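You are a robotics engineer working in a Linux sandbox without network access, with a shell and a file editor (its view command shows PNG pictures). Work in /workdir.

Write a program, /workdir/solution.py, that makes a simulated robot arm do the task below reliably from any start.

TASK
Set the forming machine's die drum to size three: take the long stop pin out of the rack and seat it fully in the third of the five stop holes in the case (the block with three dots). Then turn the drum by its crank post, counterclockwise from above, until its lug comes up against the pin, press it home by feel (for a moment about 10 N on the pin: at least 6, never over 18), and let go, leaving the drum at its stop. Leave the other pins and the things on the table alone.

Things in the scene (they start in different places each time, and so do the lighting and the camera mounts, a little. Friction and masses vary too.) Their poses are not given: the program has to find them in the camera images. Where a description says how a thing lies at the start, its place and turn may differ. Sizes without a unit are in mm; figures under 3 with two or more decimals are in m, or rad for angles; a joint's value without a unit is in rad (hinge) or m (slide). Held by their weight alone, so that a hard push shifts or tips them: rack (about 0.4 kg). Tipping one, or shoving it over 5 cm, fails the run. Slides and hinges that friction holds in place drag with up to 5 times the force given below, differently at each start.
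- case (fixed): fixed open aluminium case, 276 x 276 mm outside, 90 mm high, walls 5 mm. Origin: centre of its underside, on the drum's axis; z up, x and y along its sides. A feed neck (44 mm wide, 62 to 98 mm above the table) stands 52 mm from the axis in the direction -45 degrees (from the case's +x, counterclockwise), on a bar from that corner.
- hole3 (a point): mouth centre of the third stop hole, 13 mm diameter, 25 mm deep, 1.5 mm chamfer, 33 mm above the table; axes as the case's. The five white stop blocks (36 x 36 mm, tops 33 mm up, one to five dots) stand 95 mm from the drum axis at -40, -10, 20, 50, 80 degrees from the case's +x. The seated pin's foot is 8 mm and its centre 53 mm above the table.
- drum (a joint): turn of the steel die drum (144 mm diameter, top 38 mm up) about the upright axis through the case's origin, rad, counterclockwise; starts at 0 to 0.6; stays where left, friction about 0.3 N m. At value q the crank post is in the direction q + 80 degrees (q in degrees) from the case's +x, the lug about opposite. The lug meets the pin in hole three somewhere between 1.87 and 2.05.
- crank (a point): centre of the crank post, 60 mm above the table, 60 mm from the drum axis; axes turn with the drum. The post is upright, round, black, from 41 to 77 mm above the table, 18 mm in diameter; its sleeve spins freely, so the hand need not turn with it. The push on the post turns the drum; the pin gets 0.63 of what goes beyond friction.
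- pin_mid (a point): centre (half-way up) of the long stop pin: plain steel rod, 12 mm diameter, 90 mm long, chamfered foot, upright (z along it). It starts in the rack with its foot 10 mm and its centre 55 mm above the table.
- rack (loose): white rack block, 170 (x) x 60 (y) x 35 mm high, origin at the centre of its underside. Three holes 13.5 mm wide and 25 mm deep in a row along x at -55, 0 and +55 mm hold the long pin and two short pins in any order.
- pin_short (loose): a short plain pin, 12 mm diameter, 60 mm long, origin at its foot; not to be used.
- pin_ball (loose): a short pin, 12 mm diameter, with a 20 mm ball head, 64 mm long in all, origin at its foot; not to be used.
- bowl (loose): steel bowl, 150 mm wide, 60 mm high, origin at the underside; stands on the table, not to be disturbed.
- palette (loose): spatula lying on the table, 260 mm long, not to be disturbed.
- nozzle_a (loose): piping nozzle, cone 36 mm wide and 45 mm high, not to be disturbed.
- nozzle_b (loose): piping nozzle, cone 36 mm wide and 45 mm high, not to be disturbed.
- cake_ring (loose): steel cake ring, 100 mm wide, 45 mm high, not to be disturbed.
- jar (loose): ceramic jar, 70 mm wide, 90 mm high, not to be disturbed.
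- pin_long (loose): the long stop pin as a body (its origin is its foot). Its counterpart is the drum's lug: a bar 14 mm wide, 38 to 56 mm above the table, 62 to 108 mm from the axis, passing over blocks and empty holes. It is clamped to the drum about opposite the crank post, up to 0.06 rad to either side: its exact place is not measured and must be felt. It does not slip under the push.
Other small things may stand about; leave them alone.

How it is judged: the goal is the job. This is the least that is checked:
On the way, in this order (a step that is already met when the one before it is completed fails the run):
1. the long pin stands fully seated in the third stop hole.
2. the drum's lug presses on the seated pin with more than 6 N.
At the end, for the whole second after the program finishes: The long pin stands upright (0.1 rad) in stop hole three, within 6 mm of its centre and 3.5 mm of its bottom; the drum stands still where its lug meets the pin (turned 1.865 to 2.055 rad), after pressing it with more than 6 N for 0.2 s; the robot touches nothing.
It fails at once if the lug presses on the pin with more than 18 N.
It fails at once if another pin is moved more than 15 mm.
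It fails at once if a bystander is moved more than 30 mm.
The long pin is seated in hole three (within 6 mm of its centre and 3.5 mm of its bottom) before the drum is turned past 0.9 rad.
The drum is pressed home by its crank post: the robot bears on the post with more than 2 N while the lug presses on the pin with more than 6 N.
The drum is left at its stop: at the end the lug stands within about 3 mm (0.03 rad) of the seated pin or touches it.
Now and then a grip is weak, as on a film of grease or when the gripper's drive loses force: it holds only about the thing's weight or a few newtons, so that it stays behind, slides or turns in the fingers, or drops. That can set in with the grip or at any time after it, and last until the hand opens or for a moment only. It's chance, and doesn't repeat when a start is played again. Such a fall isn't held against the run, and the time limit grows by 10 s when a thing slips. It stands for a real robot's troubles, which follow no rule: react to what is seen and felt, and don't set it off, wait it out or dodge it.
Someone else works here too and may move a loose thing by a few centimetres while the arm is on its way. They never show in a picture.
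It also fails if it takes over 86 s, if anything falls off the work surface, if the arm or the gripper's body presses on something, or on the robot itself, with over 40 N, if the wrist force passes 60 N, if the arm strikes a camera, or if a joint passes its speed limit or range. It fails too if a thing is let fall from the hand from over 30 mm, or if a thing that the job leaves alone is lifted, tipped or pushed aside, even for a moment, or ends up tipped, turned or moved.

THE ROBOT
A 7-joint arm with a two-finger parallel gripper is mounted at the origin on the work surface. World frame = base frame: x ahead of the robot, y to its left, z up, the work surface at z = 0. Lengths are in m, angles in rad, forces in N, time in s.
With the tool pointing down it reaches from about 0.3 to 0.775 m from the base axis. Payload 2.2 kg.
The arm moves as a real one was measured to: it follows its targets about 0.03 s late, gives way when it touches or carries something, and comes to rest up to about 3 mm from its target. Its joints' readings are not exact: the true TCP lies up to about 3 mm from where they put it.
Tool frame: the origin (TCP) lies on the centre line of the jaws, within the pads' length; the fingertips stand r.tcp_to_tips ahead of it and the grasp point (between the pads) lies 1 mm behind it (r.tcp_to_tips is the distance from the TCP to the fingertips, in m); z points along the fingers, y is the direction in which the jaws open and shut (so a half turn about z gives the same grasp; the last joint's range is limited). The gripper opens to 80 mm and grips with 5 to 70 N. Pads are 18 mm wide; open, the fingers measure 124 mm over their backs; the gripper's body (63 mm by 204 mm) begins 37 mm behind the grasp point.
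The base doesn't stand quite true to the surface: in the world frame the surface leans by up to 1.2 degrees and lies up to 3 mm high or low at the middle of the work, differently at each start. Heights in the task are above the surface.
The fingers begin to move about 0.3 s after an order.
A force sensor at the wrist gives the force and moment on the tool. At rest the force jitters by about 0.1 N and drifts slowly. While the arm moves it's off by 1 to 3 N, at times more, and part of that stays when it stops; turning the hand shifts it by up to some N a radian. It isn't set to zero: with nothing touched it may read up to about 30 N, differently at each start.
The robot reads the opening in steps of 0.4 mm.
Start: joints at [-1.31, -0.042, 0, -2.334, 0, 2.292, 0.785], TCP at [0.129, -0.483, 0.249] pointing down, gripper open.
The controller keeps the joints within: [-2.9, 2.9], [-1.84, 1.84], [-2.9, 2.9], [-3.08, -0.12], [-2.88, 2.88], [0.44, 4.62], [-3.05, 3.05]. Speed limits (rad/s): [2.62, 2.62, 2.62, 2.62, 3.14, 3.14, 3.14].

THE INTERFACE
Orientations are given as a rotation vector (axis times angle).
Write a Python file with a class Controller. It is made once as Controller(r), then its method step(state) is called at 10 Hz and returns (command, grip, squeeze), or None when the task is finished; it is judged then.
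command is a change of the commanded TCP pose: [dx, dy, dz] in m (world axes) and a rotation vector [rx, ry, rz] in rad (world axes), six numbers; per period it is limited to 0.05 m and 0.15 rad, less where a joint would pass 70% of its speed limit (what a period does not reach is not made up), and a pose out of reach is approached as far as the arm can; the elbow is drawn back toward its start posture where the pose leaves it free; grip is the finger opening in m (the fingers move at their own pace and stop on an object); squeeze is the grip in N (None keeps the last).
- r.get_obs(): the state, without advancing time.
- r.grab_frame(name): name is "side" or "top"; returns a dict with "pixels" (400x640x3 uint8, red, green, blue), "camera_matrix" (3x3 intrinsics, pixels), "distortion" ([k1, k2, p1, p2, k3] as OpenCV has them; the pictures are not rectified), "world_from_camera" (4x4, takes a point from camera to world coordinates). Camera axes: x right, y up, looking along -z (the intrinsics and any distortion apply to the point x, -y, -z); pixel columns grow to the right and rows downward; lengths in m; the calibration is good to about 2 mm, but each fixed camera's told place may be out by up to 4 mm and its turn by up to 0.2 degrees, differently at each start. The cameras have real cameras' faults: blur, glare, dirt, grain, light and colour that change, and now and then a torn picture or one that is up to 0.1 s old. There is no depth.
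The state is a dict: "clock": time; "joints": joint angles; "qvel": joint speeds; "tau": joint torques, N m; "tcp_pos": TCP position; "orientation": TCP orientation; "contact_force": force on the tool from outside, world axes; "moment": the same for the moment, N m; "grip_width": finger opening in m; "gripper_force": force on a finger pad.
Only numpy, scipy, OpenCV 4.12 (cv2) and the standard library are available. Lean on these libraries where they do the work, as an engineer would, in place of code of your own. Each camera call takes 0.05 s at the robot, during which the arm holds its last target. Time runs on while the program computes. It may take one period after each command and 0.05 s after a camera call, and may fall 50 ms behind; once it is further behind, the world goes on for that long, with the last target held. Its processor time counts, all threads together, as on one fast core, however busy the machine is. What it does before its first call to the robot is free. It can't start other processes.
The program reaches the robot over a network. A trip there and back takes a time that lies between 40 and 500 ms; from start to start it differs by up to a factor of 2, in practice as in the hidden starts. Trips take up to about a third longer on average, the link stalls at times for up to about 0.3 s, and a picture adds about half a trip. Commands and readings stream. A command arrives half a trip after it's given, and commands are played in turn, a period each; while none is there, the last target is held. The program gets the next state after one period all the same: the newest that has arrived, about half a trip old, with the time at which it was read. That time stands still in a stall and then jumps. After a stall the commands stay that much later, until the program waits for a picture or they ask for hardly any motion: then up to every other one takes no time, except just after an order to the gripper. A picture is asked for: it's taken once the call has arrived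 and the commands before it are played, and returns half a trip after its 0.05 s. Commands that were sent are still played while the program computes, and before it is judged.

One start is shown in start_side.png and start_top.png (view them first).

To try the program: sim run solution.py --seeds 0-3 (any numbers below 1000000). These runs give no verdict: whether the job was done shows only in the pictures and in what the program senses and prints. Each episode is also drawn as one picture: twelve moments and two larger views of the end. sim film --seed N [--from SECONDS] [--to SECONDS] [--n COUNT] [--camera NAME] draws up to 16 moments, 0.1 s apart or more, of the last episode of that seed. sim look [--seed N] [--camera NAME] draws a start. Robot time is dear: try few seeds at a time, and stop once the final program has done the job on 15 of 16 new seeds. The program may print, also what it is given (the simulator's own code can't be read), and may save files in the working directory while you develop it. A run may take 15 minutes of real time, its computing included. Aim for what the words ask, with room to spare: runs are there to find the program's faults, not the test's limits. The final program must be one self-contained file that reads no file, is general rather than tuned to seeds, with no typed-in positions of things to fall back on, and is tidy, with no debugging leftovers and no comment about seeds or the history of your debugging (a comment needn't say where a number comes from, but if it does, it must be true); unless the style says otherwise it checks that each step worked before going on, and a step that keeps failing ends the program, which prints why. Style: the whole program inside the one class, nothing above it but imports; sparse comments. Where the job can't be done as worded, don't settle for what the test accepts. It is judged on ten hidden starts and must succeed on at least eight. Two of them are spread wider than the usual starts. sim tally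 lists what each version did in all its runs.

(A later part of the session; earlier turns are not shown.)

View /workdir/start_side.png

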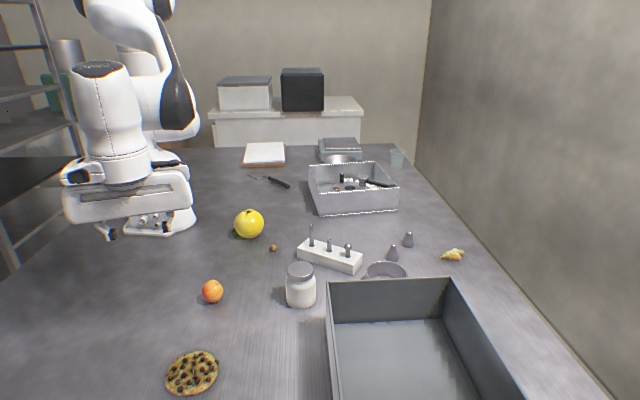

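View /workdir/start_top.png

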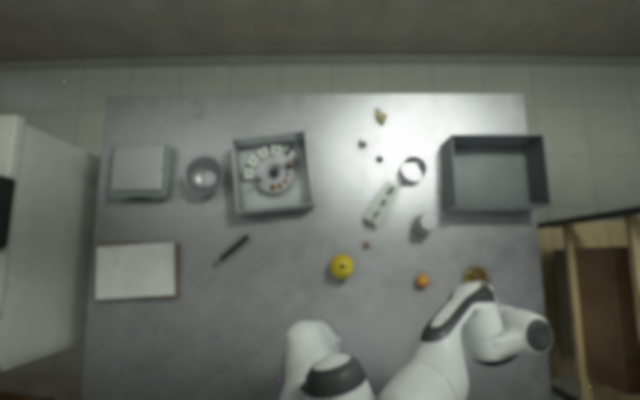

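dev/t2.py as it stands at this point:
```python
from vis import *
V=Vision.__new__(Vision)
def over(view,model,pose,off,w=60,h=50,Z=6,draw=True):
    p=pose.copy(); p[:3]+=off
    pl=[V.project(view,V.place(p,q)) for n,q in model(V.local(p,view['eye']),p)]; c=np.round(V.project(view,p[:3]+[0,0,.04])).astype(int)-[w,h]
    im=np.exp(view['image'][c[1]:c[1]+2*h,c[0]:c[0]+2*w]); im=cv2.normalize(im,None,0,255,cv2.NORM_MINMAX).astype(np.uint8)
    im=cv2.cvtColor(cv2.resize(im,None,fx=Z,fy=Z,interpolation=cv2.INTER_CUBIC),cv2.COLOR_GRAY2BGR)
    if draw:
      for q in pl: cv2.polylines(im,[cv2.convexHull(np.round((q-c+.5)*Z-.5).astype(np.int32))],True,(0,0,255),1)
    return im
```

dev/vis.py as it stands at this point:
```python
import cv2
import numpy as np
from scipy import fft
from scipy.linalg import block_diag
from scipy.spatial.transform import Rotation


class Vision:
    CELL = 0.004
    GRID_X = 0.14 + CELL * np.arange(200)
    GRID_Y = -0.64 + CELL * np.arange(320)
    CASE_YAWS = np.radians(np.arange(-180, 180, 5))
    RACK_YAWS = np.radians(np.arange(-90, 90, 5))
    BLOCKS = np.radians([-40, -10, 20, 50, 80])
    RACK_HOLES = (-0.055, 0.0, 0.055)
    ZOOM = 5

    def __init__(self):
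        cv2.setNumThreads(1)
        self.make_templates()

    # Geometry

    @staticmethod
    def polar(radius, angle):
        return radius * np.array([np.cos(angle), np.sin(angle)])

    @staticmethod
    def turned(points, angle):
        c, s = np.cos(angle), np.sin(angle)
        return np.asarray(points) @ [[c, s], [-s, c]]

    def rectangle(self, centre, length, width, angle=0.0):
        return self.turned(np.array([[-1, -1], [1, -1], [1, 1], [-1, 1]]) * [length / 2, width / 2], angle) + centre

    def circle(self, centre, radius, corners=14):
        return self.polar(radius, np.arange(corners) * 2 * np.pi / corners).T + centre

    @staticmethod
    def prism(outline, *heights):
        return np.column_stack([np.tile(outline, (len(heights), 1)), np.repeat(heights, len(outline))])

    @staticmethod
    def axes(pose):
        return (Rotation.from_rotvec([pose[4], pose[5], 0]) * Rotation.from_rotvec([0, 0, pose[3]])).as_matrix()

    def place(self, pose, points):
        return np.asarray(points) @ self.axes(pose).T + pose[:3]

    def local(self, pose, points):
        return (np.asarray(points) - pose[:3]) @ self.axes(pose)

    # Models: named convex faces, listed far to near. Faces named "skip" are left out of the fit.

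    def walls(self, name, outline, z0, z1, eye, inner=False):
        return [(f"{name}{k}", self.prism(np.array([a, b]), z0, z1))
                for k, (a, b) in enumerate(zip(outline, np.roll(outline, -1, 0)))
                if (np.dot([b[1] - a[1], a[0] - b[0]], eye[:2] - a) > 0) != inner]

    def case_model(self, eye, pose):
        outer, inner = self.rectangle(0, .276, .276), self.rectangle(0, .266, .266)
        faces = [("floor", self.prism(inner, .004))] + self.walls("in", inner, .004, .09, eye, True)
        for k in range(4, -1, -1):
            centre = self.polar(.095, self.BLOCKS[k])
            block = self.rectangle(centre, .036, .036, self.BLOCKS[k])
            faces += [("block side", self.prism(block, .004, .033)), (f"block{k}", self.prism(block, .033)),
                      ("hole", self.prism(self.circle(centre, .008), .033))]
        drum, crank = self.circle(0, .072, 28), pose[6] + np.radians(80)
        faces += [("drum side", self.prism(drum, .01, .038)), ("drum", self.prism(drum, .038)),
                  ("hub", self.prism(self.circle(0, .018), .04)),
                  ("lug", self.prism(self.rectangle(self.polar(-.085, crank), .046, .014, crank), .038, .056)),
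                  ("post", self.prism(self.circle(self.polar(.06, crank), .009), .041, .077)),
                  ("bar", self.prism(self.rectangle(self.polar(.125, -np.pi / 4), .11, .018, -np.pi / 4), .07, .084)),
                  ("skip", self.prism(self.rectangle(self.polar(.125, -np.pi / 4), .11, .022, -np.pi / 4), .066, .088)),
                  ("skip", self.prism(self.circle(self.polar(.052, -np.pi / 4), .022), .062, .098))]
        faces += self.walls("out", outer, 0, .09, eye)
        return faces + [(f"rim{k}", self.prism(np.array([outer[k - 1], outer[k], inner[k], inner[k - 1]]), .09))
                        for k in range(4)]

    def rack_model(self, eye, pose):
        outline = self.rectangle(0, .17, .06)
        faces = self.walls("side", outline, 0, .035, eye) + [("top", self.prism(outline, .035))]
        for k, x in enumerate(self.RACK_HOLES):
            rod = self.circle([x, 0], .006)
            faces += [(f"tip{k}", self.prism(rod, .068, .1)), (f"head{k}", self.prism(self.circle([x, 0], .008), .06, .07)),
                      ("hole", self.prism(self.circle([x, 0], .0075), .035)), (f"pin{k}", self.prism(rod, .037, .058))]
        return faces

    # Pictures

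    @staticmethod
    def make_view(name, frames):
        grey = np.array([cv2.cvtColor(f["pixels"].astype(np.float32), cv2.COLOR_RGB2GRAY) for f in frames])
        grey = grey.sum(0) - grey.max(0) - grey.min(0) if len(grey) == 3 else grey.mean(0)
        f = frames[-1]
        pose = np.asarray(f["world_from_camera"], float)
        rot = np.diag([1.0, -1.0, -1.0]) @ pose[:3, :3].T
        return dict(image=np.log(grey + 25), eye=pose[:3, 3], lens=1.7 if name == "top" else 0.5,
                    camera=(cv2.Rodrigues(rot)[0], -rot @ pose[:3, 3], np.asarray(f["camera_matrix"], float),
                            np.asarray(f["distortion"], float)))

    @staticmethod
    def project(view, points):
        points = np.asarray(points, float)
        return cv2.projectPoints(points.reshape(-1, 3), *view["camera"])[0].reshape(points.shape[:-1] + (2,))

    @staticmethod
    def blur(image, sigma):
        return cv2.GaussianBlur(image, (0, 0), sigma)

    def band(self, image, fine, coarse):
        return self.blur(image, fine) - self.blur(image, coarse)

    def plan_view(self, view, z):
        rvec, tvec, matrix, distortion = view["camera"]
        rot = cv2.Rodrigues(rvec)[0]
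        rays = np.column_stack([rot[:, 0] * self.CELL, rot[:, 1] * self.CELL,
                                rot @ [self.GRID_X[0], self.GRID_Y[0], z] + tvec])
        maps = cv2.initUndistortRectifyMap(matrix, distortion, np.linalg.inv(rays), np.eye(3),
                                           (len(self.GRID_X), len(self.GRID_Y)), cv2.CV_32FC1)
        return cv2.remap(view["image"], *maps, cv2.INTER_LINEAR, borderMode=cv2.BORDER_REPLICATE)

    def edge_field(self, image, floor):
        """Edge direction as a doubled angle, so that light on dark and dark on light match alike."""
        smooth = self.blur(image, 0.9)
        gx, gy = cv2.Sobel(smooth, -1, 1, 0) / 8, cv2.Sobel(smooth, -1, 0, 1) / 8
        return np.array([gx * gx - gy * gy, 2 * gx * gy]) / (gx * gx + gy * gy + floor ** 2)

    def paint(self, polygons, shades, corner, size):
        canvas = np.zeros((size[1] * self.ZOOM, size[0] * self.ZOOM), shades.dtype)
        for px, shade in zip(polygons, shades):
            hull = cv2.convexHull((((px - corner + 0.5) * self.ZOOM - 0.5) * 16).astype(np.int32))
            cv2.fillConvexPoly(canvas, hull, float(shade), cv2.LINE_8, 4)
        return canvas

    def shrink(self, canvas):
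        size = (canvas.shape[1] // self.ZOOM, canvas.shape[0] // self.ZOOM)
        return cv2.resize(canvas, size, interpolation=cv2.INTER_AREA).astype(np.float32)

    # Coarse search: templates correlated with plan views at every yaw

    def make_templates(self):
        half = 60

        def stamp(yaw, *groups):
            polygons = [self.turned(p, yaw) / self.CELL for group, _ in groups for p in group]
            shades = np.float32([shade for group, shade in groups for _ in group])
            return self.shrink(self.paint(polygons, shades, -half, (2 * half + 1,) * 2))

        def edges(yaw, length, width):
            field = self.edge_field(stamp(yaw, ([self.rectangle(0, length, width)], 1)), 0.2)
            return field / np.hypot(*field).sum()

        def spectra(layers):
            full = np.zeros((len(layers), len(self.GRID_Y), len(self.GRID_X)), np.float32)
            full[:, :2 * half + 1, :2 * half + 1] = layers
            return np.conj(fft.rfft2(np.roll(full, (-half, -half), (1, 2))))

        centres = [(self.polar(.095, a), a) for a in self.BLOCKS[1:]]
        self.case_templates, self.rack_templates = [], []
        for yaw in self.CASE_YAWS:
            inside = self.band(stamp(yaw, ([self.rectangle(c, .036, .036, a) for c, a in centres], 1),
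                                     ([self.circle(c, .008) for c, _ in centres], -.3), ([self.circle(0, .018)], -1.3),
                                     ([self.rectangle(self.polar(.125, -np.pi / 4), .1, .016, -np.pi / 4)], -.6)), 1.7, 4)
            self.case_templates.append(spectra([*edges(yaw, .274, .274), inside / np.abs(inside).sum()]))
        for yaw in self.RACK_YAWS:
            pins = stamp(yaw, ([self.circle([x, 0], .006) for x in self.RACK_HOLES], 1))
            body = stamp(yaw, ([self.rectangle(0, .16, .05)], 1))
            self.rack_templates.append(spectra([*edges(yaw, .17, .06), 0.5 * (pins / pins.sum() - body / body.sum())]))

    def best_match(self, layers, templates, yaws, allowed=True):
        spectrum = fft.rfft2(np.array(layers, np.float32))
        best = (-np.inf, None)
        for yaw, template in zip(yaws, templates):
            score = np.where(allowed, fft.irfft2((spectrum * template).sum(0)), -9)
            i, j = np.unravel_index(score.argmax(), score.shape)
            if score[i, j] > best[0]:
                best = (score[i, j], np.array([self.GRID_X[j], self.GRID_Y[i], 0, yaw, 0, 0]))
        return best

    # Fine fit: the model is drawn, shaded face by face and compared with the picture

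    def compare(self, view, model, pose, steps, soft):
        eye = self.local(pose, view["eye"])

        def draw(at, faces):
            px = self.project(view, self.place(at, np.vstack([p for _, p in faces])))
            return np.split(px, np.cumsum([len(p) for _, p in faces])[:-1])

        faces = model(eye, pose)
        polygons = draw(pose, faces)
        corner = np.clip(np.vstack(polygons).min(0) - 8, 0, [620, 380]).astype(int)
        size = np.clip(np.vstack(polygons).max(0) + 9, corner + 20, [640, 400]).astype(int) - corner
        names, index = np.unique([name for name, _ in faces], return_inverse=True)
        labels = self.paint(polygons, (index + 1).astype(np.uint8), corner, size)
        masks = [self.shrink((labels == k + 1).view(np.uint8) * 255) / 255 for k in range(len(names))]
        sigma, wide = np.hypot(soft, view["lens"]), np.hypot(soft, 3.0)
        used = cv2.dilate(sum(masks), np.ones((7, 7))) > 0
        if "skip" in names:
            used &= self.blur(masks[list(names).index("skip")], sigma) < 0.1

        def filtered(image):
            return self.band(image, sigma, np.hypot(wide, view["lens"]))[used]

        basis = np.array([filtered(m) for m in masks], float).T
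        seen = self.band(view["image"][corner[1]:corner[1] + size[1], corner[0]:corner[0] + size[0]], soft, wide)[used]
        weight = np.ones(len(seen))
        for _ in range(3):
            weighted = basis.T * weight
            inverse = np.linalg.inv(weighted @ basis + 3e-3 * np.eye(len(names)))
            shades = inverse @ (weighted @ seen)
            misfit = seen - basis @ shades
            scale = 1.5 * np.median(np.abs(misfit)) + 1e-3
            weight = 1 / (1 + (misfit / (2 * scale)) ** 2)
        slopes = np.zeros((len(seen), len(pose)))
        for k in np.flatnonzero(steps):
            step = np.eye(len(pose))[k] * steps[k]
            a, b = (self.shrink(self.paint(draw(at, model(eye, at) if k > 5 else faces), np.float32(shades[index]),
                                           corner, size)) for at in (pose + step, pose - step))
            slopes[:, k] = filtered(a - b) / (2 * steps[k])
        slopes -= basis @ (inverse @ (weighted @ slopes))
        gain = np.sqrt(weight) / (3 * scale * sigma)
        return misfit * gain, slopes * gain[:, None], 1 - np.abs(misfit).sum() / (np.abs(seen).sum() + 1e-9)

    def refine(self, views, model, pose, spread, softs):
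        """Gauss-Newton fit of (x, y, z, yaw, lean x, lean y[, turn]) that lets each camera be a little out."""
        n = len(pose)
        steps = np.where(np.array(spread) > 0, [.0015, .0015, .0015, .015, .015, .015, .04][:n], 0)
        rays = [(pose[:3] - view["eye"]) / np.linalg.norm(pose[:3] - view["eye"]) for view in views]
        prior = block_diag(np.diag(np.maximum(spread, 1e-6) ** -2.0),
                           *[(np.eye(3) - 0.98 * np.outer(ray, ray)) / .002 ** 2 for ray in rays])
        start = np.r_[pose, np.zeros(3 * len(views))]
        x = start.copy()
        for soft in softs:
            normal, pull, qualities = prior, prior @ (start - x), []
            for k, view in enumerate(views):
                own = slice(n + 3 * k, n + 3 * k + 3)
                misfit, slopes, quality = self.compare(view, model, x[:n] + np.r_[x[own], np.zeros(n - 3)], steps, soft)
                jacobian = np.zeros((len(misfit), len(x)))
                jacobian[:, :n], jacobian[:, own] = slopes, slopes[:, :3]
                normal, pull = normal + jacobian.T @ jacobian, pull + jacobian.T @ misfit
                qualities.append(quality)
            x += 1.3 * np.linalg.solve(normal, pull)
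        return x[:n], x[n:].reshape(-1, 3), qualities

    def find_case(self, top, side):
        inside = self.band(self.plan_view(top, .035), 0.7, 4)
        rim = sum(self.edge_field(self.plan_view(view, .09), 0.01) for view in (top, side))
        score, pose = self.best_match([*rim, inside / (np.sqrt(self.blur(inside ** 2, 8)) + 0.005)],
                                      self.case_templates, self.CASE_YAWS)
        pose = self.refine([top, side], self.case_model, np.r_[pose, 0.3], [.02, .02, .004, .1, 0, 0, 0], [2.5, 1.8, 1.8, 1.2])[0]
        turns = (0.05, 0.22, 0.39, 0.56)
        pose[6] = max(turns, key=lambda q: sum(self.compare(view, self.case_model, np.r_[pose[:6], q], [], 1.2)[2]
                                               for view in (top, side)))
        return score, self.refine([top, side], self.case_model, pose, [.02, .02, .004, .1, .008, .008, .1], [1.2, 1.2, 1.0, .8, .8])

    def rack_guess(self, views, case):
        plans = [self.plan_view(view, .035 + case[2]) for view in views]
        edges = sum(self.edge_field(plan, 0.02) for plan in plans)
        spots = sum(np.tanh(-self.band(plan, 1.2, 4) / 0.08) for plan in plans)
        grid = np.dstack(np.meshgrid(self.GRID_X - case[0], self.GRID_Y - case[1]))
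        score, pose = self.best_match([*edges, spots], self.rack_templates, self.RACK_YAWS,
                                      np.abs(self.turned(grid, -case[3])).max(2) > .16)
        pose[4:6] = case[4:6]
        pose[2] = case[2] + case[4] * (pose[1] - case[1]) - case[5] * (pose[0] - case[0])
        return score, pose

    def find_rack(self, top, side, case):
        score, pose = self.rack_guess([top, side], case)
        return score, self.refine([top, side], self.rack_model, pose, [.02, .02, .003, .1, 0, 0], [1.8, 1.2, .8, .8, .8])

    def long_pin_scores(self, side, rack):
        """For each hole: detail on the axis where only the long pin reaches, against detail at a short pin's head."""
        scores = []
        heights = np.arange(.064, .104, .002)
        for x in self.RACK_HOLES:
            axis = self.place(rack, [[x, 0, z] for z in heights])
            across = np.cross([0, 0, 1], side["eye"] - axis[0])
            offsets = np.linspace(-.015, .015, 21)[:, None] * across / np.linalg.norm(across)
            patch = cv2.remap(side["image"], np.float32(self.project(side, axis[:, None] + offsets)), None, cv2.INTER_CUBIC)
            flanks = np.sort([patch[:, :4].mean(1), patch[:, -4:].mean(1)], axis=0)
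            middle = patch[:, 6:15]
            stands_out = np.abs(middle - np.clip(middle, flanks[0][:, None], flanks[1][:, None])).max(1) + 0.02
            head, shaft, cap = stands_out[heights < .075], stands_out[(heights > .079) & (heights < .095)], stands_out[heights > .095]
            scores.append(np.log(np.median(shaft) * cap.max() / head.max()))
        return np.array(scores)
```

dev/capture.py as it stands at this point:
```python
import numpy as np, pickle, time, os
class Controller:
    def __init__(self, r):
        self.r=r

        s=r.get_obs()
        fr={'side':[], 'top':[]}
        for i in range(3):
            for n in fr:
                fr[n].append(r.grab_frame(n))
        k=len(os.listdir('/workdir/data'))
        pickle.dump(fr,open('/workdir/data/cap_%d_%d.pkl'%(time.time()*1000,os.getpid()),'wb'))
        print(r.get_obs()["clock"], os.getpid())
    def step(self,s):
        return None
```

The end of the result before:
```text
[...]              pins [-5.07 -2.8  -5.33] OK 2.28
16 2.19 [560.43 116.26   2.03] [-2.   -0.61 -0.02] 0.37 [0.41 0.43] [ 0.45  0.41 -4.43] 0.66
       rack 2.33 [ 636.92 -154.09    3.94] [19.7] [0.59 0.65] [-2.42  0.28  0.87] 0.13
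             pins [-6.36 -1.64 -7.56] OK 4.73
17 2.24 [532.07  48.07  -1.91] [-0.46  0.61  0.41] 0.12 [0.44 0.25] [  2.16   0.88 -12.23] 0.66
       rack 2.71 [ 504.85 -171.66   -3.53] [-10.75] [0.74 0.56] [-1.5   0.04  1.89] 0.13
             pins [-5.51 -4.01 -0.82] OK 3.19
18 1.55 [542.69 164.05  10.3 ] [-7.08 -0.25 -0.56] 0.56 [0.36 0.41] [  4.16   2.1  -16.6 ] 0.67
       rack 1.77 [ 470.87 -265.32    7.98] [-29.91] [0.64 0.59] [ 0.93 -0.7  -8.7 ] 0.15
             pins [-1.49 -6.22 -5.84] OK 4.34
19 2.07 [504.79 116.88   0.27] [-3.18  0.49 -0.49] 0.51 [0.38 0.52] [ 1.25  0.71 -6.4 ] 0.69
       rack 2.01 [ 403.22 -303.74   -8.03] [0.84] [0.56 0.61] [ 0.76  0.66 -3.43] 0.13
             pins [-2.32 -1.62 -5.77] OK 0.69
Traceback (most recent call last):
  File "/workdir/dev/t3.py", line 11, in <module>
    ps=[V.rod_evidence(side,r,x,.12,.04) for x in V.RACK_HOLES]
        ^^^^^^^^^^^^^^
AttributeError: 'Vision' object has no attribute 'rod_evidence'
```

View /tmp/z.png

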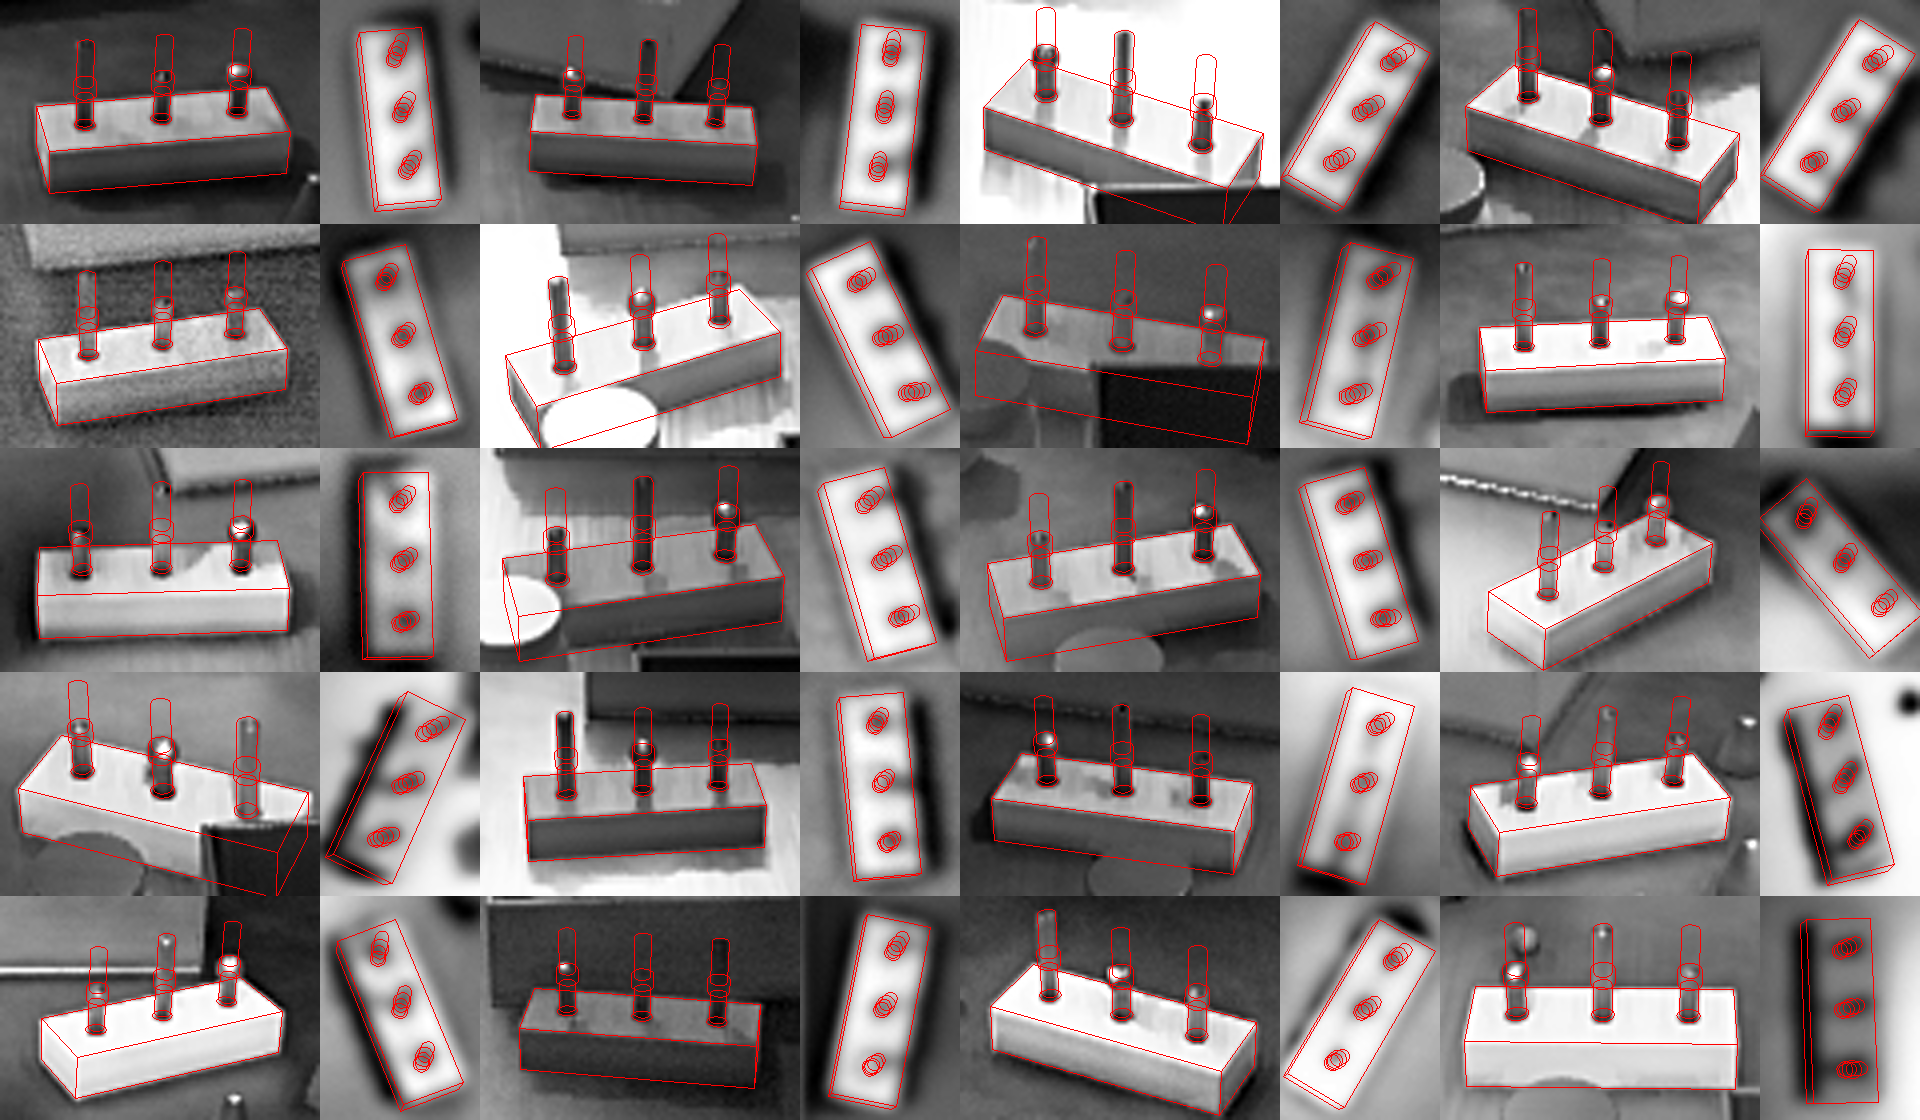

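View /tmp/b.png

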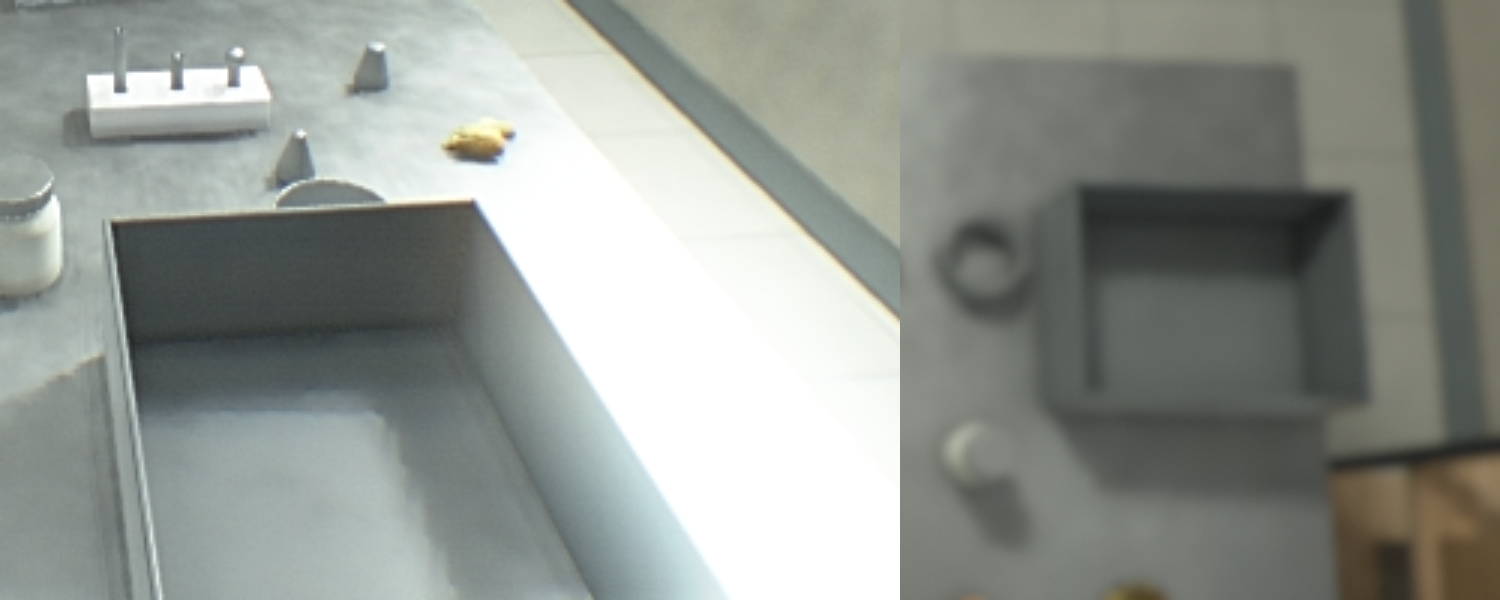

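```bash
cd /workdir; python3 - <<'E'
import sys,pickle; sys.path.insert(0,'dev')
from t2 import *
from scipy.optimize import least_squares
d=pickle.load(open('data/s7.pkl','rb'))
top,side=V.make_view('top',d['top']),V.make_view('side',d['side'])
for s,t in [((106,221),(1085,400)),((475,201),(1078,186))]:
  s=np.array([300+s[0]/3,200+s[1]/3]);t=np.array([400+(t[0]-900)/3,80+t[1]/3])
  r=least_squares(lambda p:np.r_[V.project(side,p)-s,V.project(top,p)-t],[.5,-.5,.1]);print(r.x,r.fun)
E
cat > dev/motion.py <<'E'
    PERIOD = 0.1
    PIN_LENGTH = 0.090
    PIN_RADIUS = 0.006
    GRIP_DEPTH = 0.032      # length of pin above the fingertips
    GRIP_FORCE = 60.0
    CRANK_RADIUS = 0.060
    CRANK_START = np.radians(80)
    PRESS = 10.0 / 0.63     # push beyond friction that puts 10 N on the pin

    class Failure(Exception):
        pass

    def __init__(self, r):
        cv2.setNumThreads(1)
        self.make_templates()
        self.r = r
        self.state = None
        self.grip, self.squeeze = 0.08, 20.0
        self.script = self.job()

    def step(self, state):
        self.state = state
        try:
            return next(self.script), self.grip, self.squeeze
        except StopIteration:
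            return None
        except self.Failure as failure:
            print(f"Stopped at {state['clock']:.1f} s: {failure}")
            return None

    def note(self, *a):
        print(f"{self.state['clock']:.1f}", *[np.round(x, 4) if not isinstance(x, str) else x for x in a])

    # Motion. Positions are those of the fingertips; the hand points down, turned by a yaw.

    @property
    def tips(self):
        return self.state["tcp_pos"] + Rotation.from_rotvec(self.state["orientation"]).apply([0, 0, self.r.tcp_to_tips])

    @property
    def force(self):
        return np.array(self.state["contact_force"])

    def command(self, target, yaw=None):
        yaw = self.yaw if yaw is None else yaw
        change = np.r_[target - self.target, 0, 0, yaw - self.yaw]
        self.target, self.yaw = np.array(target, float), yaw
        return change

    def wait(self, periods):
        forces = []
        for _ in range(periods):
            yield np.zeros(6)
            forces.append(self.force)
        return np.mean(forces[-2:], axis=0)

    def settle(self):
        """Waits until fresh readings show the arm at rest; returns the force there."""
        yield from self.wait(2)
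        for _ in range(12):
            tips, force, clock = self.tips, self.force, self.state["clock"]
            yield np.zeros(6)
            if self.state["clock"] > clock and np.linalg.norm(self.tips - tips) < 0.0002:
                break
        return (force + self.force) / 2

    def move(self, *points, yaw=None, speed=0.25):
        path = np.array([self.target, *points])
        along = np.r_[0, np.cumsum(np.linalg.norm(np.diff(path, axis=0), axis=1))]
        yaw0, turn = self.yaw, 0 if yaw is None else yaw - self.yaw
        duration = max(1.5 * along[-1] / speed, np.sqrt(6 * along[-1] / 0.8), 1.5 * abs(turn) / 1.35)
        periods = int(duration / self.PERIOD) + 1
        for t in np.arange(1, periods + 1) / periods:
            share = t * t * (3 - 2 * t)
            yield self.command(np.array([np.interp(share * along[-1], along, c) for c in path.T]), yaw0 + share * turn)

    def align(self, goal, tolerance=0.0006):
        force = yield from self.settle()
        for _ in range(3):
            error = goal - self.tips
            if np.linalg.norm(error[:2]) < tolerance and abs(error[2]) < 0.002:
                break
            yield from self.move(self.target + np.clip(error, -.006, .006))
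            force = yield from self.settle()
        return force

    def feel(self, direction, reach, speed, limit, zero):
        """Advances until pushed back by the limit; returns the fingertips' place there, or None if nothing is met."""
        start, sent = self.target.copy(), 0.0
        for _ in range(int(reach / speed / self.PERIOD) + 5):
            if (zero - self.force) @ direction > limit:
                touch = self.tips
                return touch
            sent = min(sent + speed * self.PERIOD, reach)
            yield self.command(start + sent * direction)
        return None

    def set_grip(self, opening, squeeze):
        self.grip, self.squeeze = opening, squeeze
        yield from self.wait(4)
        for _ in range(20):
            width, clock = self.state["grip_width"], self.state["clock"]
            yield np.zeros(6)
            if self.state["clock"] > clock and abs(self.state["grip_width"] - width) < 0.0003:
                break
        return self.state["grip_width"]

    @staticmethod
    def hand_yaw(yaw, at):
        """Of the yaws half a turn apart, the one that leaves the last joint nearest the middle of its range."""
        middle = np.arctan2(at[1], at[0]) + np.pi / 4
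        return yaw + np.pi * np.round((middle - yaw) / np.pi)

    def look(self, name, count=3):
        return self.make_view(name, [self.r.grab_frame(name) for _ in range(count)])

    def job(self):
        DOWN = np.array([0, 0, -1.0])
        self.target = self.tips
        hand = Rotation.from_rotvec(self.state["orientation"]).apply([1, 0, 0])
        self.yaw = np.arctan2(hand[1], hand[0])
        top, side = self.look("top"), self.look("side")
        score, (case, _, q) = self.find_case(top, side)
        self.note("case", case, score, q)
        score, (rack, off, q) = self.find_rack(top, side, case)
        scores = self.long_pin_scores(side, rack + np.r_[off[1], 0, 0, 0])
        self.note("rack", rack, score, q, scores)
        pin = self.place(rack, [self.RACK_HOLES[scores.argmax()], 0, .1])
        self.grip = 0.0
        yield from self.move(np.r_[pin[:2], .2], pin + [0, 0, .015], yaw=self.hand_yaw(rack[3] + np.pi / 2, pin), speed=.3)
        yield from self.settle()
        self.note("arrive err", self.tips - self.target)
        zero = yield from self.align(pin + [0, 0, .015])
        self.note("aligned", self.tips - pin)
        self.look("side", 1), self.look("top", 1)
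        touch = yield from self.feel(DOWN, .03, .015, 3, zero)
        f = yield from self.settle()
        self.note("pin top", touch - pin, self.tips - pin, self.target - pin, f - zero)
        top_z = self.tips[2]
        yield from self.move(self.target + [0, 0, .008])
        yield from self.set_grip(.034, 20)
        yield from self.move(self.target - [0, 0, self.tips[2] - top_z + self.GRIP_DEPTH], speed=.06)
        zero = yield from self.align(np.r_[pin[:2], top_z - self.GRIP_DEPTH])
        self.look("side", 1)
        w = yield from self.set_grip(0, self.GRIP_FORCE)
        f = yield from self.settle()
        self.note("grip", w, f - zero, self.state["gripper_force"])
        below = self.PIN_LENGTH - (top_z - self.tips[2])
        yield from self.move(self.target + [0, 0, .035], speed=.05)
        f = yield from self.settle()
        self.note("lifted", f - zero, self.state["grip_width"])
        self.look("side", 1)
        hx, hy = self.polar(.095, self.BLOCKS[2])
        at = lambda x, y, z: self.place(case, [x, y, z]) + [0, 0, below]
        yield from self.move(np.r_[self.target[:2], .13 + below])
        yield from self.move(at(.112, hy, .13), yaw=self.hand_yaw(case[3] + np.pi / 2, case))
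        ex, ey, ez = self.axes(case).T
        yield from self.move(at(.112, hy, .075), speed=.1)
        zero = yield from self.align(at(.112, hy, .075))
        self.look("side", 1)
        touch = yield from self.feel(ex, .03, .01, 3, zero)
        f = yield from self.settle()
        dx = self.local(case, self.tips - [0, 0, below])[0] - .127
        self.note("wall x", dx, self.local(case, touch - [0, 0, below]), self.local(case, self.target - [0, 0, below]), f - zero)
        yield from self.move(at(hx + dx, hy, .075), at(hx + dx, .112, .075))
        zero = yield from self.align(at(hx + dx, .112, .075))
        touch = yield from self.feel(ey, .03, .01, 3, zero)
        f = yield from self.settle()
        dy = self.local(case, self.tips - [0, 0, below])[1] - .127
        self.note("wall y", dy, self.local(case, touch - [0, 0, below]), self.local(case, self.target - [0, 0, below]), f - zero)
        yield from self.move(at(hx + dx, hy + dy, .075), at(hx + dx, hy + dy, .046))
        zero = yield from self.align(at(hx + dx, hy + dy, .046))
        touch = yield from self.feel(-ez, .05, .015, 6, zero)
        f = yield from self.settle()
        got = self.local(case, self.tips - [0, 0, below])
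        self.note("hole", got - [hx + dx, hy + dy, 0], f - zero)
        if got[2] > .02:
            raise self.Failure("missed")
        case[:3] = self.place(case, [dx, dy, got[2] - .008])
        yield from self.set_grip(.028, 20)
        yield from self.move(self.target + [0, 0, .05])
        self.grip = 0
        post = lambda a, z: self.place(case, [*self.polar(.06, a), z])
        a = case[6] + self.CRANK_START - .5
        y0 = self.hand_yaw(case[3] + np.radians(135) + np.pi / 2, case) - np.radians(135)
        yield from self.move(post(a, .115), yaw=y0 + a)
        yield from self.move(post(a, .063), speed=.08)
        zero = yield from self.align(post(a, .063))
        bias = self.target - post(a, .063)
        self.look("side", 1)
        fs = []
        while True:
            here = self.local(case, self.tips)
            am = np.arctan2(here[1], here[0]) % (2 * np.pi)
            qm = am + .3 - self.CRANK_START
            f = (zero - self.force) @ self.axes(case)
            ft = self.turned(f[:2], -am - .3)
            self.note("q", qm, a - am, np.hypot(*here[:2]), here[2], ft, f[2])
            if 1.45 < qm < 1.7:
                fs.append(ft[1])
            if qm > 1.7 and ft[1] - np.median(fs) > 14 or ft[1] > 42 or qm > 2.3:
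                break
            a += .05 if qm < 1.45 else .012
            tip = self.place(case, [*(self.polar(.06, a + .3) + self.polar(.018, a + .3 - np.pi / 2)), .063])
            yield self.command(tip + bias, y0 + a + .3 * min(1, (a - case[6] - self.CRANK_START + .5) / .3))
        for _ in range(10):
            yield np.zeros(6)
            self.note("hold", self.turned(((zero - self.force) @ self.axes(case))[:2], -am - .3), self.local(case, self.tips) * 1000)
        yield from self.move(self.target + np.r_[self.polar(.025, case[3] + a + .3 - np.pi / 2), 0], speed=.05)
        yield from self.move(self.target + [0, 0, .08])
        yield from self.settle()
E
cat > dev/logger.py <<'E'


import pickle as _p, os as _o
_Base = Controller
class Controller(_Base):
    def __init__(self, r):
        self._log = []; self._fr = []
        outer = self
        class R:
            tcp_to_tips = r.tcp_to_tips
            get_obs = staticmethod(r.get_obs)
            def grab_frame(_, n):
                f = r.grab_frame(n); outer._fr.append((len(outer._log), n, f)); return f
        super().__init__(R())
    def step(self, s):
        try:
            out = super().step(s)
        except Exception:
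            import traceback; print(traceback.format_exc()); out = None
        g, names = self.script, []
        while g is not None and getattr(g, 'gi_frame', None): names.append(g.gi_code.co_name); g = g.gi_yieldfrom
        self._log.append(dict(s, target=self.target.copy(), yaw=self.yaw, tips=self.tips, grip=self.grip, where='/'.join(names[1:])))
        if out is None or s['clock'] > 85 or len(self._log) % 100 == 0:
            tag = '%05d' % (abs(self._log[0]['contact_force'][0]) * 1e5 % 1e5)
            _p.dump((self._log, self._fr), open('/workdir/data/log_%s.pkl' % tag, 'wb'))
            if out is None or len(self._log) == 100: print('log', tag)
        return out
E
python3 - <<'E'
v=open('/workdir/dev/vis.py').read()
v=v.replace("class Vision:","class Controller:").replace('''    def __init__(self):
        cv2.setNumThreads(1)
        self.make_templates()
''','')
open('/workdir/dev/draft.py','w').write(v+"\n"+open('/workdir/dev/motion.py').read()+open('/workdir/dev/logger.py').read())
E
time sim run dev/draft.py --seeds 0
```

```text
[ 0.46842117 -0.49841498  0.11505791] [-0.78808694  0.15124525 -0.01569962 -1.3583189 ]
[ 0.72075244 -0.50031364  0.1183753 ] [-0.43742807  0.1623983   0.14278039 -0.79807753]
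seed 0: ran (49.83 s, 0.68 s of it while the program computed)
  peaks (forces smoothed over 0.04 s; joint_speed as a share of its limit): {'wrist_N': 34.8, 'joint_speed': 0.42}
  printed:
    0.0 case [ 0.5739  0.1868  0.0051 -0.4576  0.0162  0.0103  0.5106] 1.8228 [0.4857 0.2921]
    0.0 rack [ 6.008e-01 -9.710e-02  5.000e-04 -1.263e-01  1.620e-02  1.030e-02] 2.4161 [0.7133 0.4952] [-6.8686 -0.5987 -4.0805]
    5.5 arrive err [ 0.0002 -0.0012 -0.0004]
    6.4 aligned [ 0.0004 -0.0001  0.015 ]
    8.2 pin top [-0.0001  0.      0.0008] [ 0.0002 -0.0001  0.0007] [-0.0003  0.0012 -0.0026] [0.3081 0.2588 5.6447]
    log 39781
    12.4 grip 0.0107 [-0.8081 -0.0104  0.8163] 59.9144
    13.8 lifted [-0.023   0.0093 -1.1354] 0.0107
    20.4 wall x -0.0011 [0.1256 0.0328 0.0754] [0.1284 0.0338 0.076 ] [-3.8945  1.48    0.6697]
    24.5 wall y -0.002 [0.0883 0.1244 0.0754] [0.0876 0.1289 0.0761] [-2.0014 -3.34    0.4706]
    29.7 hole [-0.0002 -0.0007  0.013 ] [-4.083  -2.0413 14.5147]
    35.6 q 0.3112 -0.0006 0.06 0.0629 [-0.0291 -0.1033] 0.0324
    36.0 q 0.3145 0.0462 0.0602 0.0628 [1.5415 0.8197] 0.05
    36.1 q 0.3749 0.0358 0.0629 0.0626 [ 0.261  -0.5413] 0.0187
    36.2 q 0.4366 0.024 0.0651 0.0623 [ 0.517  -0.8645] 0.3782
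    36.3 q 0.4659 0.0447 0.0637 0.0623 [1.4177 0.0132] 0.1775
    36.4 q 0.5114 0.0492 0.0631 0.0626 [ 0.5562 -1.2812] 0.3637
    36.5 q 0.568 0.0426 0.0637 0.0626 [1.2215 4.7328] 1.434
    36.6 q 0.5749 0.0858 0.0645 0.0627 [-0.0578  4.4565] 1.4737
    36.7 q 0.58 0.1306 0.0643 0.0628 [0.3828 9.0541] 2.875
    36.8 q 0.5902 0.1704 0.0648 0.0628 [ 0.2776 15.0118] 4.7216
    36.9 q 0.6144 0.1962 0.0655 0.0628 [-1.1527 16.9376] 5.1106
    37.0 q 0.672 0.1886 0.0658 0.0628 [-0.8566 16.7788] 5.499
    37.1 q 0.7269 0.1837 0.0662 0.0628 [-0.5854 15.598 ] 5.7438
    37.2 q 0.7848 0.1758 0.067 0.0628 [-1.4824 15.9731] 5.6662
    37.3 q 0.8344 0.1763 0.068 0.0627 [-3.2542 16.1678] 6.0321
    37.4 q 0.886 0.1746 0.0699 0.0631 [-2.2586 17.5985] 5.7744
    37.5 q 0.9344 0.1762 0.0688 0.0639 [-1.9547 16.3725] 3.0853
    37.6 q 0.978 0.1826 0.0688 0.0641 [-3.0778 14.7443] 2.0672
    37.7 q 1.0275 0.1831 0.0689 0.0641 [-2.8508 14.9672] 1.4959
    37.8 q 1.0765 0.1841 0.0689 0.0642 [-3.3163 15.0645] 1.8492
    37.9 q 1.1269 0.1837 0.0689 0.0642 [-2.0252 17.8803] 3.4073
    38.0 q 1.1749 0.1857 0.0691 0.0641 [-2.4584 17.4239] 3.7966
    38.1 q 1.2228 0.1879 0.0692 0.0641 [-2.9449 14.1307] 3.705
    38.2 q 1.2704 0.1902 0.0693 0.0641 [-2.8966 12.7926] 2.4485
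    38.3 q 1.3187 0.192 0.0695 0.0641 [-2.7598 14.3957] 1.2991
    38.4 q 1.3671 0.1935 0.0696 0.064 [-2.2646 15.1264] 0.6885
    38.5 q 1.4099 0.2007 0.0697 0.064 [-2.8442 13.6097] 2.856
    38.6 q 1.4581 0.2026 0.0699 0.064 [-4.2175 14.9947] 3.3226
    38.7 q 1.5066 0.166 0.0699 0.064 [-4.0958 11.3778] 2.5305
    38.8 q 1.5302 0.1544 0.0698 0.0639 [-3.4893 12.868 ] 1.973
    38.9 q 1.5417 0.1549 0.0698 0.0638 [-3.0425 16.7919] 1.6853
    39.0 q 1.5589 0.1497 0.0697 0.0638 [-4.2334 11.7824] 1.3797
    39.1 q 1.573 0.1477 0.0699 0.0638 [-2.7171 15.8558] 3.8081
    39.2 q 1.5791 0.1535 0.0699 0.0638 [-4.8548 13.4458] 2.2061
    39.3 q 1.5882 0.1564 0.0699 0.0638 [-4.6285 13.9277] 1.863
    39.4 q 1.5976 0.159 0.07 0.0638 [-5.4929 12.1904] 0.4673
    39.5 q 1.6089 0.1597 0.0699 0.0638 [-5.9125 12.4493] 0.418
    39.6 q 1.6212 0.1594 0.0696 0.0637 [-4.9711 13.4159] -0.5252
    39.7 q 1.6325 0.1602 0.0697 0.0639 [-4.7874 11.1223] 1.9064
    39.8 q 1.6427 0.1619 0.0701 0.0639 [-3.1445 11.3752] 2.3628
    39.9 q 1.6611 0.1555 0.0694 0.0638 [-3.5553 11.6446] 0.4945
    40.0 q 1.6715 0.1571 0.069 0.0638 [-3.6483 11.5709] 1.1266
    40.1 q 1.6798 0.1608 0.0695 0.0637 [-4.5482 11.9739] 0.877
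    40.2 q 1.6921 0.1605 0.0701 0.0638 [-4.1124  9.1338] 0.81
    40.3 q 1.7081 0.1565 0.0688 0.0638 [-2.2772 11.9137] 2.03
    40.4 q 1.7138 0.1628 0.0685 0.0638 [-2.6535 12.0913] 1.2633
    40.5 q 1.72 0.1686 0.0686 0.0638 [-2.4896 12.4428] 1.327
    40.6 q 1.7267 0.1739 0.0686 0.0637 [-3.0354 13.0486] 1.2703
    40.7 q 1.7393 0.1733 0.0688 0.0638 [-2.9979 11.9062] 1.3946
    40.8 q 1.7518 0.1728 0.0688 0.0638 [-2.6484 13.4239] 1.7536
    40.9 q 1.7601 0.1766 0.0688 0.0637 [-2.6964 13.4152] 1.5446
    41.0 q 1.7709 0.1777 0.0688 0.0637 [-2.7924 13.1564] 1.4965
    41.1 q 1.783 0.1776 0.0688 0.0637 [-3.2908 13.3637] 1.4301
    41.2 q 1.7947 0.178 0.0688 0.0637 [-2.9834 12.9134] 1.4798
    41.3 q 1.8059 0.1787 0.0688 0.0637 [-2.8232 13.2987] 1.3628
    41.4 q 1.8172 0.1794 0.0687 0.0637 [-2.781  13.0898] 1.5656
    41.5 q 1.8277 0.181 0.0687 0.0637 [-3.1769 13.1551] 1.4114
    41.6 q 1.8401 0.1805 0.0687 0.0637 [-2.9766 12.9841] 1.4224
    41.7 q 1.8516 0.181 0.0687 0.0637 [-2.9115 13.1833] 1.3032
    41.8 q 1.863 0.1816 0.0687 0.0637 [-3.3196 12.6339] 1.256
    41.9 q 1.8743 0.1823 0.0687 0.0637 [-3.0748 12.5279] 0.8771
    42.0 q 1.8848 0.1838 0.0686 0.0637 [-3.0681 12.8331] 0.8871
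    42.1 q 1.8973 0.1833 0.0686 0.0637 [-3.1254 12.8395] 1.0156
    42.2 q 1.9088 0.1838 0.0685 0.0637 [-3.0813 13.3322] 0.6796
    42.3 q 1.9202 0.1844 0.0685 0.0637 [-3.0384 12.5982] 0.758
    42.4 q 1.9317 0.1849 0.0685 0.0637 [-3.5001 12.5854] 0.8161
    42.5 q 1.9433 0.1854 0.0684 0.0637 [-3.2783 12.7795] 0.3338
    42.6 q 1.9548 0.1859 0.0684 0.0637 [-3.18   12.8008] 0.3528
    42.7 q 1.9662 0.1864 0.0683 0.0637 [-3.1851 12.7377] 0.3983
    42.8 q 1.9777 0.1869 0.0682 0.0637 [-2.7819 13.0997] 0.7321
    42.9 q 1.989 0.1876 0.0682 0.0637 [-3.3361 12.4722] 0.3505
    43.0 q 1.9995 0.1892 0.0681 0.0637 [-3.5516 12.676 ] 0.1386
    43.1 q 2.0117 0.1889 0.0681 0.0637 [-3.3858 12.4821] -0.045
    43.2 q 2.023 0.1897 0.068 0.0637 [-3.1024 12.4368] -0.2221
    43.3 q 2.0338 0.1908 0.0679 0.0637 [-3.1945 12.5024] -0.0765
    43.4 q 2.0431 0.1935 0.0679 0.0637 [-3.0515 13.2715] 0.4857
    43.5 q 2.045 0.2036 0.068 0.0637 [-3.1285 14.1   ] 0.1292
    43.6 q 2.0475 0.2131 0.0681 0.0637 [-2.6159 14.6894] 0.2202
    43.7 q 2.0516 0.221 0.0682 0.0637 [-2.6405 15.4293] 0.7716
    43.8 q 2.0552 0.2295 0.0684 0.0637 [-3.1163 16.4823] 0.3454
    43.9 q 2.0588 0.2378 0.0687 0.0637 [-3.6372 16.313 ] 0.2332
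    44.0 q 2.0676 0.241 0.0693 0.0637 [-4.9393 17.3292] 0.0048
    44.1 q 2.0712 0.2494 0.0696 0.0637 [-5.1027 17.792 ] -0.2196
    44.2 q 2.075 0.2576 0.0699 0.0637 [-5.1978 18.252 ] 0.1028
    44.3 q 2.08 0.2646 0.0703 0.0637 [-6.0046 18.8286] -0.0944
    44.4 q 2.0843 0.2723 0.0705 0.0637 [-6.5932 19.356 ] 0.0909
    44.5 q 2.0892 0.2794 0.0708 0.0637 [-6.3429 20.4026] -0.3713
    44.6 q 2.0936 0.287 0.0711 0.0637 [-6.8033 20.658 ] -0.4404
    44.7 q 2.098 0.2946 0.0714 0.0637 [-7.1774 21.4604] -0.2591
    44.8 q 2.1024 0.3023 0.0716 0.0637 [-7.6321 22.1386] -0.6052
    44.9 q 2.1066 0.31 0.0718 0.0637 [-8.085  23.2038] -0.4959
    45.0 q 2.1109 0.3177 0.0721 0.0637 [-8.1961 23.2507] -0.8952
    45.1 q 2.1152 0.3254 0.0723 0.0637 [-8.7446 24.1054] -0.7907
    45.2 q 2.1195 0.3331 0.0725 0.0637 [-9.3581 24.8668] -0.95
    45.3 q 2.1235 0.3412 0.0727 0.0637 [-9.8035 25.8492] -0.7675
    45.4 q 2.1281 0.3485 0.0729 0.0637 [-9.9837 26.2907] -0.8773
    45.5 hold [-10.5881  26.8989] [-72.8074  -6.3504  63.7347]
    45.6 hold [-10.4325  27.0185] [-72.9621  -6.5329  63.7488]
    45.7 hold [-10.4391  27.6552] [-72.9379  -6.5432  63.7524]
    45.8 hold [-10.9965  27.6217] [-72.9233  -6.5557  63.7569]
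    45.9 hold [-10.8499  27.6553] [-72.9224  -6.5574  63.7594]
    46.0 hold [-10.7599  27.5771] [-72.9273  -6.5566  63.7554]
    46.1 hold [-10.8166  27.2747] [-72.9246  -6.56    63.7548]
    46.2 hold [-10.3989  27.489 ] [-72.9268  -6.563   63.7516]
    46.3 hold [-10.6748  27.2244] [-72.9231  -6.5662  63.7522]
    46.4 hold [-10.8953  27.3182] [-72.921   -6.5706  63.7496]
    log 39781
seed 0 drawn, picture: /workdir/pics/film_21_0.png
1 run

real	1m44.992s
user	0m0.025s
sys	0m0.011s
```

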